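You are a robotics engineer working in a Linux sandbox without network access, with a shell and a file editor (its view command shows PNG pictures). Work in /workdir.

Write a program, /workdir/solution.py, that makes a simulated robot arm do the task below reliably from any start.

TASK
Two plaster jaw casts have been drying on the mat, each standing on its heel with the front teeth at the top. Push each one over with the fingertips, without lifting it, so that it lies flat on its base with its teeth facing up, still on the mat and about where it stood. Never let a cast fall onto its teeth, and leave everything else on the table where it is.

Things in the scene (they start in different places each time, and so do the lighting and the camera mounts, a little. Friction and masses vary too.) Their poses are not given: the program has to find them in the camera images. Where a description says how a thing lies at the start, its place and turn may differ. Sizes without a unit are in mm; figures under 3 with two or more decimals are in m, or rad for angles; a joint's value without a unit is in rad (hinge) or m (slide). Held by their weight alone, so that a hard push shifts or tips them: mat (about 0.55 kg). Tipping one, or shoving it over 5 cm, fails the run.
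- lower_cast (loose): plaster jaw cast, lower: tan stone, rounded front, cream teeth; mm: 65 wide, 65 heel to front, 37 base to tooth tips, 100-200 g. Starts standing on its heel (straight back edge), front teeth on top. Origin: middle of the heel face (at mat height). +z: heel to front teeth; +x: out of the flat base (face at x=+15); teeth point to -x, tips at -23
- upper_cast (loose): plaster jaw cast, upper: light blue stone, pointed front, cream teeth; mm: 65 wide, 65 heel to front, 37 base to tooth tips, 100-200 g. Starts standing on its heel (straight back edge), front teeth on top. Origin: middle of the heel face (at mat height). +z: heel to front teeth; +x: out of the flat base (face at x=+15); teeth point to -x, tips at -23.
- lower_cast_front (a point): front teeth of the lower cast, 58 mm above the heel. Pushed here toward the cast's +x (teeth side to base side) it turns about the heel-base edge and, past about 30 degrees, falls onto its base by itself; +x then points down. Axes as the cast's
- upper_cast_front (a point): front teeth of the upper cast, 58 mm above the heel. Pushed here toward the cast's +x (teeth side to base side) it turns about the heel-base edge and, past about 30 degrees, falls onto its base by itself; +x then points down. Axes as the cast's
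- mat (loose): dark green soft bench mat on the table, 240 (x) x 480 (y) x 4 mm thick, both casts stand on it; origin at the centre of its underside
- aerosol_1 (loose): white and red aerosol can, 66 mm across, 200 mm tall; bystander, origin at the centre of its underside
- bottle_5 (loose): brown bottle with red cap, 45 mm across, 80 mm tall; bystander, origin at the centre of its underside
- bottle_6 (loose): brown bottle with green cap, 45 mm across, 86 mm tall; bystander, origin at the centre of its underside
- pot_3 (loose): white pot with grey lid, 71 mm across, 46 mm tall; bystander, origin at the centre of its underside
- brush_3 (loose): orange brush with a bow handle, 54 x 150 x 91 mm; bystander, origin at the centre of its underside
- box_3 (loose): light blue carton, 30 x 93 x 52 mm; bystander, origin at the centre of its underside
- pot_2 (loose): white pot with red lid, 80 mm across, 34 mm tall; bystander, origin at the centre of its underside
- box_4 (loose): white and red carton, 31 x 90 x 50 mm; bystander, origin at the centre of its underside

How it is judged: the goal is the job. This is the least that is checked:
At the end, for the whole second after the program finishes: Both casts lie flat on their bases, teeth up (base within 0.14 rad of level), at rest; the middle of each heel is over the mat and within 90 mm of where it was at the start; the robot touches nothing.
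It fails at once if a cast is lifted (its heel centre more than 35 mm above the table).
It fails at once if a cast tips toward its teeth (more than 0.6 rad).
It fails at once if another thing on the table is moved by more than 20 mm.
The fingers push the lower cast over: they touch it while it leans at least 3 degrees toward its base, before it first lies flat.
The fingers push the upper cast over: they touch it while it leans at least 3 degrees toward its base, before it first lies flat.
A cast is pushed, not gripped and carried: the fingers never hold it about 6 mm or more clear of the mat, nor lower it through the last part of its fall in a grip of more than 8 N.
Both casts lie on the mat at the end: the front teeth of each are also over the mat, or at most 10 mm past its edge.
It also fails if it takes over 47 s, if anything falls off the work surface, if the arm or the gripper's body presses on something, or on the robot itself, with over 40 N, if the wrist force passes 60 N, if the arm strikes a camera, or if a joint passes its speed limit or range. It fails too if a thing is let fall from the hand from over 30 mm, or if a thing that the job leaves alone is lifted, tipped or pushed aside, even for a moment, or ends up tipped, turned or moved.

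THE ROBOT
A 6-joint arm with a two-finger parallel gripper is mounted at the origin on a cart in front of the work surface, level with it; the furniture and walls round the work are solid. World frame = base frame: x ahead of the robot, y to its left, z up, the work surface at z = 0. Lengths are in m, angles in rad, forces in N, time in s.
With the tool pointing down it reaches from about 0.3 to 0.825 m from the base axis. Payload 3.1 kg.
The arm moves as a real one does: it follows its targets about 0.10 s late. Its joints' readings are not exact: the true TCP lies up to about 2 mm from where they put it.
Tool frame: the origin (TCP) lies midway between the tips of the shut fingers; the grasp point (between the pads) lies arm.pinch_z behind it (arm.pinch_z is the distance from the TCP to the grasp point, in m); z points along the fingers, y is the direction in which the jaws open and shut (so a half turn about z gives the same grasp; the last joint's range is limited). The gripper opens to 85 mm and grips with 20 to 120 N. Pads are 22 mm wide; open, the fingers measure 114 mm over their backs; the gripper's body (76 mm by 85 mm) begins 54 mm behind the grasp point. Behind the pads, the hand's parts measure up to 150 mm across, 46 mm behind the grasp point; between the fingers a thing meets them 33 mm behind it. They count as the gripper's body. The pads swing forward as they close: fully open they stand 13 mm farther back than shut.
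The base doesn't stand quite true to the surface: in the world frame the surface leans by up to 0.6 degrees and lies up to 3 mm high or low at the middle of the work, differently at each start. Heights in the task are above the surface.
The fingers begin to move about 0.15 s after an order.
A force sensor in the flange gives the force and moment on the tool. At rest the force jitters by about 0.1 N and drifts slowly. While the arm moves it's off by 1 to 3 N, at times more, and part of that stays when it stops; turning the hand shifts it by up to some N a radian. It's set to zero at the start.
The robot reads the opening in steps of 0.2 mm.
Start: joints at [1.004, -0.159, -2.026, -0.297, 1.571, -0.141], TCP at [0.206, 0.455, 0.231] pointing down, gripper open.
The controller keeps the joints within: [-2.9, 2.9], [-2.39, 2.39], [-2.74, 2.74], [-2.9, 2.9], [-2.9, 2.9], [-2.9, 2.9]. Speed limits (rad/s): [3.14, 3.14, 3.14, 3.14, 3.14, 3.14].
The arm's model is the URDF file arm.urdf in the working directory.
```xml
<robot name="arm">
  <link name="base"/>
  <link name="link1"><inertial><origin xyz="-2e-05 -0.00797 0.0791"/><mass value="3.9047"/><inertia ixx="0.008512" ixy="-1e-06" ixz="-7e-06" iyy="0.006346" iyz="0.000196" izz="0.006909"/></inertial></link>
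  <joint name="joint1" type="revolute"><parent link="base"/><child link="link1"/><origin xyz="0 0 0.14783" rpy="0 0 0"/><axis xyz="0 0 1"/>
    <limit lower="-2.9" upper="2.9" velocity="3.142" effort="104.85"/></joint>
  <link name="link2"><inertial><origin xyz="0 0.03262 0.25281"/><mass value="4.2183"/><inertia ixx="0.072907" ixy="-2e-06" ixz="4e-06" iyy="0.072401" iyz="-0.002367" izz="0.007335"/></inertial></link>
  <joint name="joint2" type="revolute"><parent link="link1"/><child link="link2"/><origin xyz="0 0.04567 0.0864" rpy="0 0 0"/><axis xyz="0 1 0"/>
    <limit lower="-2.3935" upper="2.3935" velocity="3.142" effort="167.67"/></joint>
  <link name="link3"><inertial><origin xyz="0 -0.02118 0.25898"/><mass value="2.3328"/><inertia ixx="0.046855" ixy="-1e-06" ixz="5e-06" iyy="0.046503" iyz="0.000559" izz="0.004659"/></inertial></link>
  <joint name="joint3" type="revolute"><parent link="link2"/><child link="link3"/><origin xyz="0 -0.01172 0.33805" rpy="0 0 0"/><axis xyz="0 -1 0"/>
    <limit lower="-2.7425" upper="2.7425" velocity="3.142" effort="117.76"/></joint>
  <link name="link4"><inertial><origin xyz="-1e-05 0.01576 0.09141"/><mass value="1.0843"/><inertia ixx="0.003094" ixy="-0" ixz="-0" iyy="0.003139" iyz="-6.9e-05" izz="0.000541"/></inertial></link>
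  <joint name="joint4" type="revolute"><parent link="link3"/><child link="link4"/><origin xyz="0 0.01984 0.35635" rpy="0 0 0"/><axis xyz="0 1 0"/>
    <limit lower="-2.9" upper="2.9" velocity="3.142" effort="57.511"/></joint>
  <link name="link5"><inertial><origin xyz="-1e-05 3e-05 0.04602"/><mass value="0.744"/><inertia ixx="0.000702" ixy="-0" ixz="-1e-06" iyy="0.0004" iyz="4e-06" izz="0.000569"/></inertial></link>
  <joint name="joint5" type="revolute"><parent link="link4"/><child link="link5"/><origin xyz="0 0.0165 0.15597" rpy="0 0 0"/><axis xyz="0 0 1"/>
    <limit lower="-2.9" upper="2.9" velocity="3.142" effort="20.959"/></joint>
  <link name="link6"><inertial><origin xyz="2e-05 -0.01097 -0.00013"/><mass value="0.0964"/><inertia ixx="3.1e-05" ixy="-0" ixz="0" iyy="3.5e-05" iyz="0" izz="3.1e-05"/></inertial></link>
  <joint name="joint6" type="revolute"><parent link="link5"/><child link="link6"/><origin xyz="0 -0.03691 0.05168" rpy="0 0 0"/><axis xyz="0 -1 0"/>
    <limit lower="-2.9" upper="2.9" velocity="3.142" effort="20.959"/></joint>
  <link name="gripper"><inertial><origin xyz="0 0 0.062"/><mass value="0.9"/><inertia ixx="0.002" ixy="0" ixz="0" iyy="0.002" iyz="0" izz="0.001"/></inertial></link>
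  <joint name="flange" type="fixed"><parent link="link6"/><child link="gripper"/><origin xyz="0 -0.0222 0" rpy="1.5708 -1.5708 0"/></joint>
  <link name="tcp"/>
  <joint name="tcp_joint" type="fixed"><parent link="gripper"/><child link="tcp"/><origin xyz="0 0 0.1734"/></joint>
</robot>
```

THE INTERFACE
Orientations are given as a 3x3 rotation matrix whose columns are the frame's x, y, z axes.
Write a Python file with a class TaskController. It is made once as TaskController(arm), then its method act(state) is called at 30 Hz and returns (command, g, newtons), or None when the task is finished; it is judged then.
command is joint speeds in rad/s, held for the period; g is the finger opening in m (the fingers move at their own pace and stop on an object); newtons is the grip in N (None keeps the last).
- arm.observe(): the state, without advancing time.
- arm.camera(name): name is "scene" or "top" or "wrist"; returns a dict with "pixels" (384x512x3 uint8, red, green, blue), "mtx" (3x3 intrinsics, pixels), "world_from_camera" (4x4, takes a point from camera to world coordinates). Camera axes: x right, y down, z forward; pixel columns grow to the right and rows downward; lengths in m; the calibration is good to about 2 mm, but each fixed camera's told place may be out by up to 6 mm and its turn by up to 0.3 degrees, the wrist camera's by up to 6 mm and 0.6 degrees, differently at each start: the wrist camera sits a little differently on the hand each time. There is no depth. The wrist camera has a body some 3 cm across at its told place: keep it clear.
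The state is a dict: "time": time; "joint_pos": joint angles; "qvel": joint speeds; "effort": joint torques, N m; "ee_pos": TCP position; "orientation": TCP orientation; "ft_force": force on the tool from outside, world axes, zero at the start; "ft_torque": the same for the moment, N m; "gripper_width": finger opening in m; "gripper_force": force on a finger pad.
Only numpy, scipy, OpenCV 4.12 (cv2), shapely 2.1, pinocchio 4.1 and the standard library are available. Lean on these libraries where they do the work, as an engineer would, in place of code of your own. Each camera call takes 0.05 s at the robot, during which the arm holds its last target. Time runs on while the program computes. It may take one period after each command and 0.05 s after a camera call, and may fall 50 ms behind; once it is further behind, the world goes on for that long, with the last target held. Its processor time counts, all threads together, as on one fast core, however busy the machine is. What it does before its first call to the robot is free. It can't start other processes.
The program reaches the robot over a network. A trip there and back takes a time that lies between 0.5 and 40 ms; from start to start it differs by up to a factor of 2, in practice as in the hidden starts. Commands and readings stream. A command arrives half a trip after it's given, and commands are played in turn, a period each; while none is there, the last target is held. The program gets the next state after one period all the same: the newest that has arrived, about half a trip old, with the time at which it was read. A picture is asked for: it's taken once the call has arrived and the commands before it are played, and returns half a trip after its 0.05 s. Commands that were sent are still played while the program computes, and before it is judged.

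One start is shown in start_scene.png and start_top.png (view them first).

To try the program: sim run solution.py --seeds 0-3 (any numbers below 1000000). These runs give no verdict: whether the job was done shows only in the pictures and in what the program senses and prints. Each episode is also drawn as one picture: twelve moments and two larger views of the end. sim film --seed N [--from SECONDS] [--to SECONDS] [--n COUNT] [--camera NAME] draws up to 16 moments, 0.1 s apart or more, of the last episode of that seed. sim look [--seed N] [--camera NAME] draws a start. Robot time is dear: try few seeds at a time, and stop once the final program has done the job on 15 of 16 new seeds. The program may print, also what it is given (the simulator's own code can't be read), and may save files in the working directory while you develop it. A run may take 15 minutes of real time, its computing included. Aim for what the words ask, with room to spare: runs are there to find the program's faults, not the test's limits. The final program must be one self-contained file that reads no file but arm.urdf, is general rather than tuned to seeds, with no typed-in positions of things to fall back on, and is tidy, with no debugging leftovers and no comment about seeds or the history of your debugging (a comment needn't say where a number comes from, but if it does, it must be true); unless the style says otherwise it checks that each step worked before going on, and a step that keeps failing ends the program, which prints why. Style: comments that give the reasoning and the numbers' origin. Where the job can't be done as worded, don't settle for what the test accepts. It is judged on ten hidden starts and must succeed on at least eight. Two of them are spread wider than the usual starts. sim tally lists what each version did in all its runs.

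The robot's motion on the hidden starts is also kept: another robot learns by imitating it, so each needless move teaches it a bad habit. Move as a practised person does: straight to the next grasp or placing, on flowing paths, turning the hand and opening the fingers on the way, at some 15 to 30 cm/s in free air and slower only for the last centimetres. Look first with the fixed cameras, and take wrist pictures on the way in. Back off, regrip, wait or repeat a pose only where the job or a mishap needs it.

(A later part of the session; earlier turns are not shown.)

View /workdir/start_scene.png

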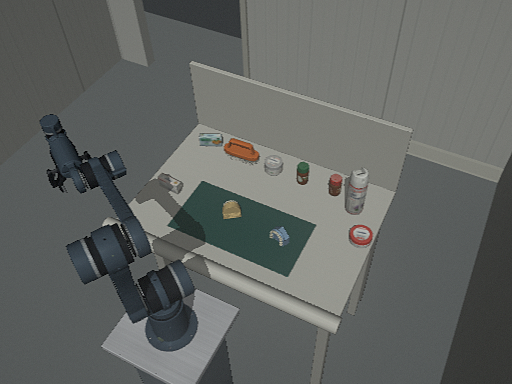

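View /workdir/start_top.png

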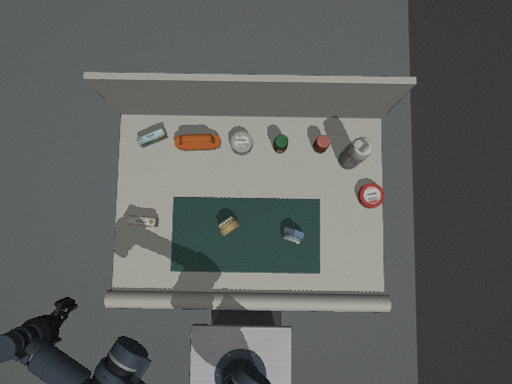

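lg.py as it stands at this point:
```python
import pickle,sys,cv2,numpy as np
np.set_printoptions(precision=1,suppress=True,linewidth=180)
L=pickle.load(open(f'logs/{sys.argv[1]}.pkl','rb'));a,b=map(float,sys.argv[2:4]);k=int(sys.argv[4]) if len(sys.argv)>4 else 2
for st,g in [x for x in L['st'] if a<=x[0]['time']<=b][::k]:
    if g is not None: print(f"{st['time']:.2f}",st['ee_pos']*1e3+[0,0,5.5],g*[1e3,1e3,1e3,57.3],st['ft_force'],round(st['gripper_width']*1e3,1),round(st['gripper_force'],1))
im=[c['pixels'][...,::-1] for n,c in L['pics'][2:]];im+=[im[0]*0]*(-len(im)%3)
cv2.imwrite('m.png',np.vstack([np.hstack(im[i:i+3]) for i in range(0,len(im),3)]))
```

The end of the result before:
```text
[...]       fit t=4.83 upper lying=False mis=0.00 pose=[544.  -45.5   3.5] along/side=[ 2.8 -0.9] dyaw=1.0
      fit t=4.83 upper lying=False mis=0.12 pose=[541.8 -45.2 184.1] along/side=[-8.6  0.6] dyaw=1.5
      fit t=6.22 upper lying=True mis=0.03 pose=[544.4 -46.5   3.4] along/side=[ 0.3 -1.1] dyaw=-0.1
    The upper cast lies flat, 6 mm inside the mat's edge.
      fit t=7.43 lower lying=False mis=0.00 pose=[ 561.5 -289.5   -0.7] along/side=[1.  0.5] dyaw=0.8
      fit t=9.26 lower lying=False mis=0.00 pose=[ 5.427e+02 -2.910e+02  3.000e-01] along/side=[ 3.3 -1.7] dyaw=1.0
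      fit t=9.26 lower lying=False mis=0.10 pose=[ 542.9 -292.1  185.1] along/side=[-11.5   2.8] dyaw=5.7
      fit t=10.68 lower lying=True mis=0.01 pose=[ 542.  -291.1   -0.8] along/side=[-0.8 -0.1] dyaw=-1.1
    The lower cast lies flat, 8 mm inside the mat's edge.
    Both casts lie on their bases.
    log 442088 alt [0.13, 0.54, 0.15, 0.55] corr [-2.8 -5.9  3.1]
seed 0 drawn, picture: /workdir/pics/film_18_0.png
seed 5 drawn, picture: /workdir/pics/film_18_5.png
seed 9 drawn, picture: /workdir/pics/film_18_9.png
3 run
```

```bash
cd /workdir; python3 lg.py 418496 6.9 11.2 2; python3 lg.py 425212 2.0 5.8 2; sim film --seed 5 --from 7.9 --to 10.9 --n 16 --camera wrist;sim film --seed 9 --from 2.8 --to 5.8 --n 16 --camera wrist
```

View /workdir/pics/film_18_0.png

```text
6.92 [ 565.  -215.3  147.3] [ 560.7 -239.8  143.1   28.2] [ 1.7  0.3 -1.1] 62.0 0.0
6.98 [ 560.9 -233.5  145. ] [ 556.7 -257.1  139.6   25.7] [ 1.8 -0.1 -0.6] 62.0 0.0
7.05 [ 556.9 -251.1  141.8] [ 553.1 -272.4  135.5   24. ] [2.4 0.  0.4] 62.0 0.0
7.12 [ 552.8 -267.5  137.9] [ 550.3 -284.9  131.3   23. ] [ 0.9 -1.5  0.2] 62.0 0.0
7.18 [ 548.7 -282.6  133.7] [ 548.  -294.6  126.8   22.7] [0.5 0.5 0.4] 62.0 0.0
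7.30 [ 542.6 -302.4  125.7] [ 546.2 -302.2  121.4   22.7] [ 0.5 -3.  -0.8] 62.0 0.0
7.37 [ 544.3 -303.5  123. ] [ 545.  -308.1  114.7   22.7] [ 2.7 -0.   1.1] 62.0 0.0
7.43 [ 546.6 -304.3  117.7] [ 544.4 -312.1  106.7   22.9] [ 2.5 -0.1  1.7] 62.0 0.0
7.50 [ 547.  -307.7  109.9] [ 544.5 -314.2   97.7   23.2] [ 3.4 -0.2  0.3] 62.0 0.0
7.57 [ 546.6 -313.4  102.3] [ 545.1 -315.2   88.8   23.5] [ 1.9 -0.8  0.4] 62.0 0.0
7.63 [ 546.4 -318.1   94.6] [ 545.6 -315.7   80.5   23.8] [ 2.4 -0.7  0.4] 62.0 0.0
7.70 [ 545.5 -321.7   86.4] [ 545.9 -315.9   73.    24. ] [ 0.1 -4.4  0.1] 62.0 0.0
7.77 [ 546.8 -320.1   78.3] [ 545.9 -316.    66.3   24. ] [ 2.8 -0.   0.4] 62.0 0.0
7.83 [ 546.9 -318.9   70.5] [ 545.9 -316.    59.7   24. ] [ 1.8 -0.4 -0.3] 62.0 0.0
7.90 [ 546.8 -317.9   63. ] [ 545.9 -316.    53.1   24. ] [2.8 0.2 0.5] 62.0 0.0
7.97 [ 546.8 -317.    56. ] [ 545.9 -316.    46.6   24. ] [3.2 0.4 0.2] 62.0 0.0
8.03 [ 546.7 -316.1   49. ] [ 545.9 -316.    40.5   24. ] [2.5 0.4 0. ] 62.0 0.0
8.10 [ 546.7 -315.4   42.4] [ 545.9 -315.9   35.8   24. ] [2.1 0.2 0.1] 60.6 0.0
8.17 [ 546.5 -314.8   37. ] [ 545.6 -315.3   33.    24. ] [ 2.  -0.6  0.3] 51.3 0.0
8.23 [ 546.  -314.4   33.5] [ 544.9 -313.7   32.    24. ] [ 2.6 -1.  -0.2] 42.6 0.0
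8.30 [ 545.2 -314.4   32.5] [ 543.8 -311.1   31.8   24. ] [ 3.2 -1.2  1.2] 42.1 0.5
8.37 [ 543.2 -313.3   30.5] [ 542.3 -307.7   31.8   24. ] [ 4.2 -1.7  1.5] 42.1 0.5
8.43 [ 539.8 -310.3   27.4] [ 540.6 -304.1   31.8   24. ] [ 3.2 -1.3  0.1] 42.1 0.5
8.50 [ 537.7 -307.7   27.4] [ 539.  -300.5   31.8   24. ] [ 2.9 -1.  -0. ] 42.1 0.4
8.57 [ 536.  -304.9   28.3] [ 537.4 -296.8   31.8   24. ] [ 3.5 -0.9 -0.4] 42.1 0.4
8.63 [ 534.9 -301.1   29.3] [ 535.8 -293.1   31.8   24. ] [ 2.6 -1.  -0.1] 42.1 0.4
8.70 [ 534.2 -296.3   30. ] [ 534.1 -289.5   31.8   24. ] [ 3.6 -1.8  0.2] 42.1 0.4
8.77 [ 533.2 -292.    30.7] [ 532.5 -285.8   31.8   24. ] [ 3.1 -1.3  0.4] 42.1 0.5
8.83 [ 532.  -287.7   30.9] [ 530.9 -282.2   31.8   24. ] [ 3.  -1.1  0.6] 42.1 0.5
8.90 [ 530.6 -283.5   31. ] [ 529.2 -278.5   31.8   24. ] [ 2.8 -1.4 -0.1] 42.1 0.5
8.97 [ 529.1 -279.5   31.1] [ 527.6 -275.    31.8   24. ] [ 2.4 -1.2 -0.2] 42.1 0.4
9.03 [ 527.7 -275.8   31.2] [ 526.3 -271.9   31.8   24. ] [ 2.2 -1.1 -0.7] 42.1 0.4
9.10 [ 526.4 -272.6   31.3] [ 525.3 -269.8   31.8   24. ] [ 1.5 -1.  -0.1] 42.1 0.4
9.17 [ 525.5 -270.1   31.4] [ 524.9 -268.8   31.9   24. ] [ 2.2 -0.4  0.7] 42.1 0.4
9.23 [ 525.1 -268.4   31.4] [ 524.9 -268.7   32.2   24. ] [ 2.1 -1.  -0.2] 42.1 0.4
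9.30 [ 525.3 -267.5   31.8] [ 525.1 -269.2   33.2   24. ] [ 2.1 -0.7  0.4] 47.8 0.0
9.37 [ 526.  -267.1   32.8] [ 525.5 -270.1   34.9   24. ] [ 2.3 -0.2  0.4] 57.6 0.0
9.43 [ 526.1 -266.8   33.9] [ 526.  -271.2   37.1   24. ] [ 2.2 -0.4  0.1] 61.9 0.0
9.50 [ 525.3 -266.1   34. ] [ 526.5 -272.4   39.5   24. ] [ 1.8 -0.9 -0.9] 62.0 0.0
9.62 [ 527.4 -267.1   38. ] [ 527.1 -273.7   41.8   24.1] [ 2.2 -0.5  0.9] 62.0 0.0
9.68 [ 528.3 -267.6   39.7] [ 528.1 -275.1   43.9   24.2] [2.2 0.1 0.1] 62.0 0.0
9.75 [ 529.4 -269.8   42.2] [ 529.7 -276.9   45.6   24.6] [ 1.9 -0.9 -0.2] 62.0 0.0
9.82 [ 530.7 -272.6   44.4] [ 531.7 -279.2   46.9   25.1] [ 1.4  0.1 -0.5] 62.0 0.0
9.88 [ 532.3 -276.1   47.2] [ 533.9 -281.9   48.3   25.5] [ 1.1  0.4 -0.3] 62.0 0.0
9.95 [ 534.7 -280.1   50.8] [ 535.8 -285.    49.9   25.7] [ 1.5  0.1 -0.1] 62.0 0.0
10.02 [ 536.8 -283.7   53.1] [ 537.4 -288.2   51.6   25.8] [1.5 0.1 1.2] 62.0 0.4
10.08 [ 538.  -286.9   53.9] [ 539.  -291.5   53.3   25.8] [ 1.6 -0.1  0.2] 62.0 0.2
10.15 [ 539.2 -290.4   54.9] [ 540.6 -294.8   55.    25.8] [2.1 0.5 0.1] 62.0 0.2
10.22 [ 540.5 -293.8   55.9] [ 542.2 -298.1   56.6   25.8] [2.3 0.3 0.3] 62.0 0.2
10.28 [ 541.9 -297.2   56.9] [ 543.8 -301.5   58.    25.8] [ 1.7 -0.6 -0.6] 62.0 0.1
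10.35 [ 543.4 -300.6   58. ] [ 545.5 -305.    59.3   25.8] [1.4 0.7 0.4] 62.0 0.1
10.42 [ 545.  -304.1   59. ] [ 547.2 -308.4   60.4   25.8] [ 2.   0.7 -0.1] 62.0 0.1
10.48 [ 546.5 -307.5   59.9] [ 548.9 -311.9   61.5   25.8] [ 1.9  0.4 -0.3] 62.0 0.0
10.55 [ 548.2 -311.    60.8] [ 550.6 -315.4   62.6   25.8] [ 1.8  0.2 -0.1] 62.0 0.0
10.62 [ 549.8 -314.4   61.9] [ 552.2 -318.8   64.    25.8] [ 2.1  0.4 -0.4] 62.0 0.0
10.68 [ 551.4 -317.8   63.1] [ 553.7 -321.8   66.5   25.8] [ 1.4  0.4 -0.6] 62.0 0.0
10.75 [ 552.7 -320.8   65.1] [ 554.8 -324.1   71.    25.8] [ 2.2  0.1 -0.4] 62.0 0.0
10.82 [ 553.9 -323.2   67.9] [ 555.5 -325.5   77.7   25.8] [2.4 0.2 0.4] 62.0 0.0
10.88 [ 553.4 -324.    70.3] [ 555.9 -326.4   86.1   25.8] [ 1.4 -0.8 -1.4] 62.0 0.0
11.00 [ 555.5 -326.3   84.6] [ 556.2 -327.1   94.9   25.8] [ 2.6 -0.4  1.4] 62.0 0.0
11.07 [ 555.2 -326.3   89.5] [ 556.5 -327.7  103.1   25.8] [ 2.6  0.3 -1.1] 62.0 0.0
11.13 [ 555.2 -326.6   96.8] [ 556.7 -328.1  109.6   25.8] [ 1.8  0.3 -0.7] 62.0 0.0
11.20 [ 556.5 -327.9  105.8] [ 556.8 -328.4  113.3   25.8] [ 2.6 -0.3  0.6] 62.0 0.0
2.02 [383.3 265.8 172.1] [393.3 250.1 158.4 -57.8] [-4.5 -2.5  0.8] 62.0 0.0
2.09 [391.7 256.9 166.7] [401.3 241.3 152.4 -62.9] [-4.5 -0.5 -0.4] 62.0 0.0
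2.16 [400.  248.1 160.8] [408.8 233.1 146.1 -66.6] [-4.9  0.2  0.1] 62.0 0.0
2.23 [407.7 239.7 154.5] [415.3 225.9 139.8 -68.7] [-4.4 -0.2  0.9] 62.0 0.0
2.29 [414.8 232.  148.2] [420.7 220.  133.6 -69.4] [-5.3 -0.3 -0.2] 62.0 0.0
2.36 [421.1 224.9 141.8] [425.1 215.1 126.9 -69.5] [-4.9 -0.8  0.7] 62.0 0.0
2.48 [429.  212.9 132.4] [428.5 211.3 119.6 -69.5] [-5.7 -0.9  0.1] 62.0 0.0
2.54 [430.5 213.3 126.6] [430.4 208.4 111.3 -69.5] [-5.1 -0.8  1.1] 62.0 0.0
2.61 [431.1 212.1 118.1] [430.5 206.4 102.4 -69.4] [-4.7 -0.5 -0.4] 62.0 0.0
2.67 [431.7 210.1 109.3] [429.2 204.8  93.2 -69.3] [-4.8 -0.9  1.3] 62.0 0.0
2.74 [431. 208. 100.] [427.5 203.6  84.5 -69.1] [-4.9 -1.2  0.6] 62.0 0.0
2.81 [429.7 206.4  91. ] [426.4 202.9  76.6 -69.1] [-4.9 -1.1  0.2] 62.0 0.0
2.88 [428.4 205.6  82.8] [425.9 202.6  69.6 -69. ] [-5.4 -0.2 -0.2] 62.0 0.0
2.94 [427.9 205.2  75.5] [425.8 202.6  63.  -69. ] [-4.3 -0.1 -0.3] 62.0 0.0
3.01 [427.8 205.1  68.7] [425.8 202.6  56.4 -69. ] [-5.3 -0.8 -0.5] 62.0 0.0
3.08 [427.9 205.1  62.1] [425.8 202.6  49.8 -69. ] [-5.7 -1.4 -0.2] 62.0 0.0
3.14 [427.9 205.1  55.5] [425.8 202.6  43.4 -69. ] [-5.2 -0.3 -0.2] 62.0 0.0
3.21 [427.9 205.1  49. ] [425.9 202.6  37.9 -69. ] [-5.1 -0.6 -0.4] 62.0 0.0
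3.27 [427.9 205.1  43.1] [426.1 202.7  34.2 -69. ] [-5.5 -0.1 -0.9] 56.1 0.0
3.34 [427.8 205.   38.5] [427.2 203.1  32.3 -69. ] [-5.2 -1.1  0.2] 46.4 0.0
3.41 [427.8 204.6  35. ] [429.3 203.9  31.8 -69. ] [-6.5 -1.8  1.4] 42.1 0.9
3.48 [427.1 204.1  31.7] [432.5 205.1  31.8 -69. ] [-6.2 -1.3 -1.5] 42.1 0.0
3.54 [428.9 204.5  30.3] [436.1 206.5  31.8 -69. ] [-6.6 -1.9 -0.7] 42.1 0.4
3.61 [433.7 205.9  31.1] [439.9 208.   31.8 -69. ] [-7.  -1.2 -0. ] 42.1 0.5
3.67 [438.5 207.5  31.9] [443.6 209.4  31.8 -69. ] [-6.4 -1.5 -0.2] 42.1 0.4
3.74 [442.3 208.8  31.7] [447.  210.7  31.8 -69. ] [-6.8 -1.8 -0.9] 42.1 0.4
3.81 [445.8 209.9  31.6] [449.7 211.7  31.8 -69. ] [-5.8 -0.9 -1.3] 42.1 0.4
3.88 [448.9 210.9  31.6] [451.3 212.4  31.8 -69. ] [-5.8 -1.6 -0.4] 42.1 0.4
3.94 [450.8 211.5  31.6] [451.8 212.6  32.  -69. ] [-5.7 -1.1 -0.6] 42.1 0.4
4.01 [451.6 211.8  31.7] [451.5 212.5  32.7 -69. ] [-5.4 -0.5 -0.7] 43.4 0.0
4.08 [451.6 211.8  31.7] [450.8 212.2  34.  -69. ] [-4.7  0.  -0.2] 52.8 0.0
4.14 [450.6 211.4  31.2] [449.8 211.8  36.  -69. ] [-5.4 -0.6 -2.2] 61.4 0.0
4.21 [451.2 211.6  34.1] [448.6 211.3  38.3 -69. ] [-5.5 -0.3 -0.6] 62.0 0.0
4.33 [450.6 211.5  39.4] [447.3 210.8  40.7 -69. ] [-5.3 -0.1  0.6] 62.0 0.0
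4.39 [448.9 210.9  40.3] [445.9 210.2  42.9 -69. ] [-5.3 -0.8 -0.9] 62.0 0.0
4.46 [447.2 210.4  42.3] [444.2 209.2  44.9 -68.9] [-4.8  0.1 -0.6] 62.0 0.0
4.53 [445.2 209.8  44.4] [441.8 207.9  46.7 -68.7] [-5.  -0.4 -0.2] 62.0 0.0
4.59 [442.6 208.9  46.2] [439.  206.3  48.3 -68.6] [-5.  -0.3 -0. ] 62.0 0.0
4.66 [439.6 207.5  47.8] [435.7 204.8  50.  -68.5] [-4.9 -0.8 -0.4] 62.0 0.0
4.72 [436.4 205.9  49.5] [432.4 203.4  51.7 -68.5] [-4.2 -1.1 -0.2] 62.0 0.0
4.79 [433.2 204.6  51.4] [429.  202.1  53.4 -68.5] [-4.3 -0.3  0.4] 62.0 0.3
4.86 [429.8 203.   53. ] [425.6 200.8  55.1 -68.5] [-4.4 -0.5 -0.6] 62.0 0.2
4.92 [426.4 201.5  54.6] [422.2 199.4  56.7 -68.5] [-5.1 -0.3  0. ] 62.0 0.1
4.99 [422.9 200.1  56.1] [418.7 198.   58.1 -68.5] [-4.8 -0.6 -0.6] 62.0 0.1
5.06 [419.4 198.6  57.5] [415.2 196.6  59.3 -68.5] [-4.8 -0.5 -0.8] 62.0 0.0
5.12 [415.9 197.1  58.8] [411.6 195.2  60.4 -68.5] [-4.8 -0.7 -0.7] 62.0 0.0
5.19 [412.3 195.7  59.9] [408.  193.8  61.5 -68.5] [-5.4 -0.7 -0.5] 62.0 0.0
5.26 [408.7 194.3  61. ] [404.4 192.4  62.6 -68.5] [-5.1 -1.  -0.8] 62.0 0.0
5.33 [405.1 192.8  62.1] [400.9 191.   64.  -68.5] [-4.4 -1.3 -0.6] 62.0 0.0
5.39 [401.6 191.4  63.4] [397.9 189.8  66.5 -68.5] [-3.9 -0.7 -0.8] 62.0 0.0
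5.46 [398.2 190.1  65.5] [395.5 188.9  71.  -68.5] [-4.2 -1.5 -1. ] 62.0 0.0
5.53 [395.6 189.1  69.3] [394.  188.3  77.7 -68.5] [-5.6 -1.1 -0.4] 62.0 0.0
5.59 [393.8 188.4  75.3] [393.2 188.   86.1 -68.5] [-4.7 -1.3 -0.5] 62.0 0.0
5.71 [389.8 187.4  85.5] [392.5 187.7  95.  -68.4] [-4.6 -2.1  0.4] 62.0 0.0
5.78 [387.7 187.   89.1] [392.  186.7 104.4 -68.1] [-5.  -1.2 -2.2] 62.0 0.0
picture: /workdir/pics/part_1_5.png
picture: /workdir/pics/part_2_9.png
```

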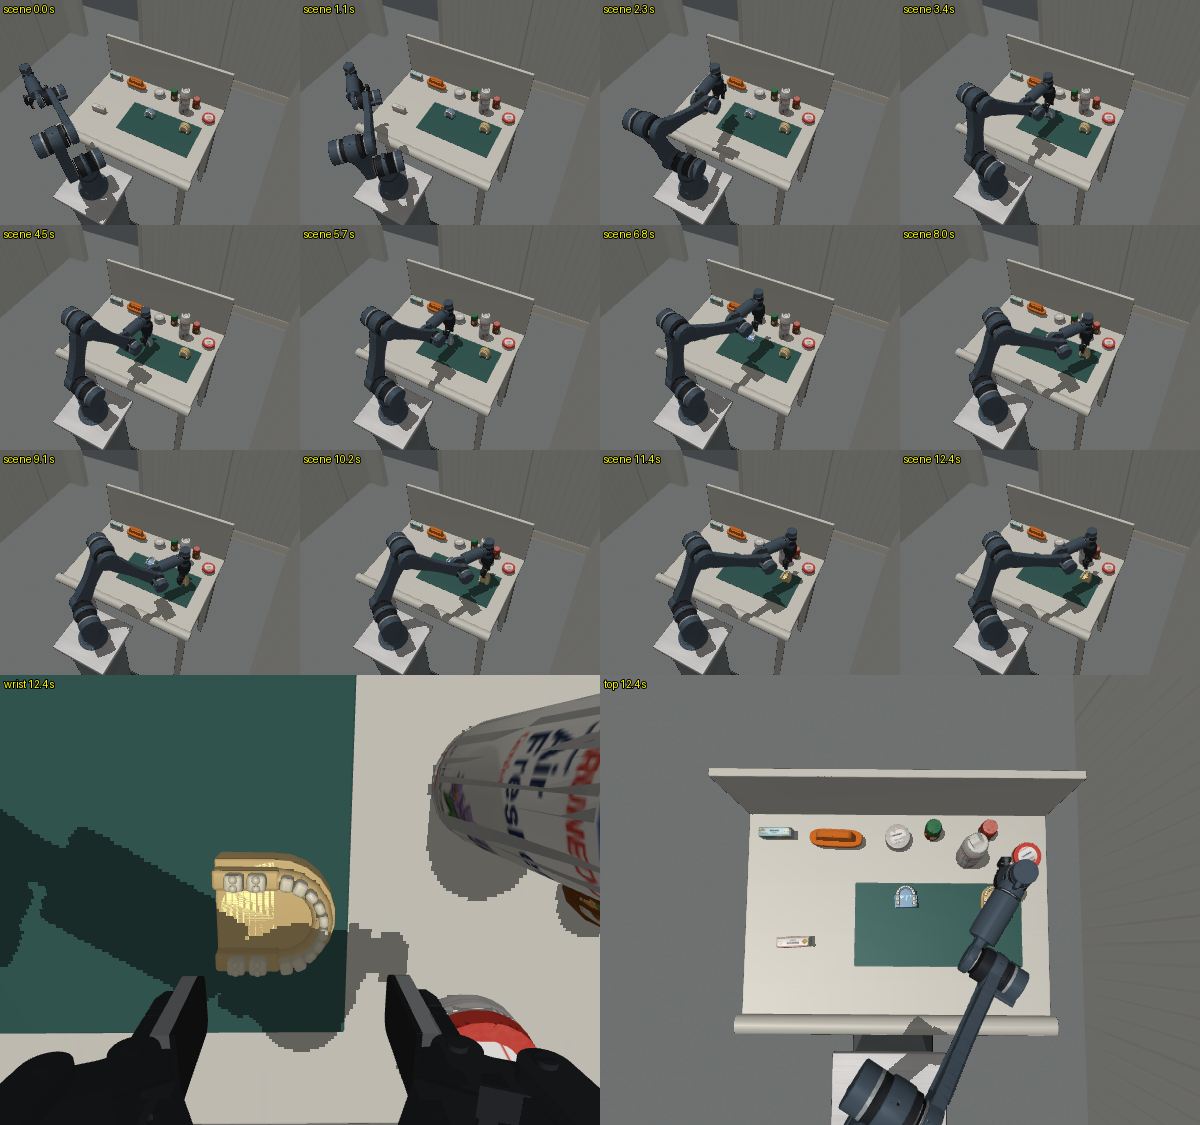

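View /workdir/pics/part_1_5.png

View /workdir/pics/part_2_9.png

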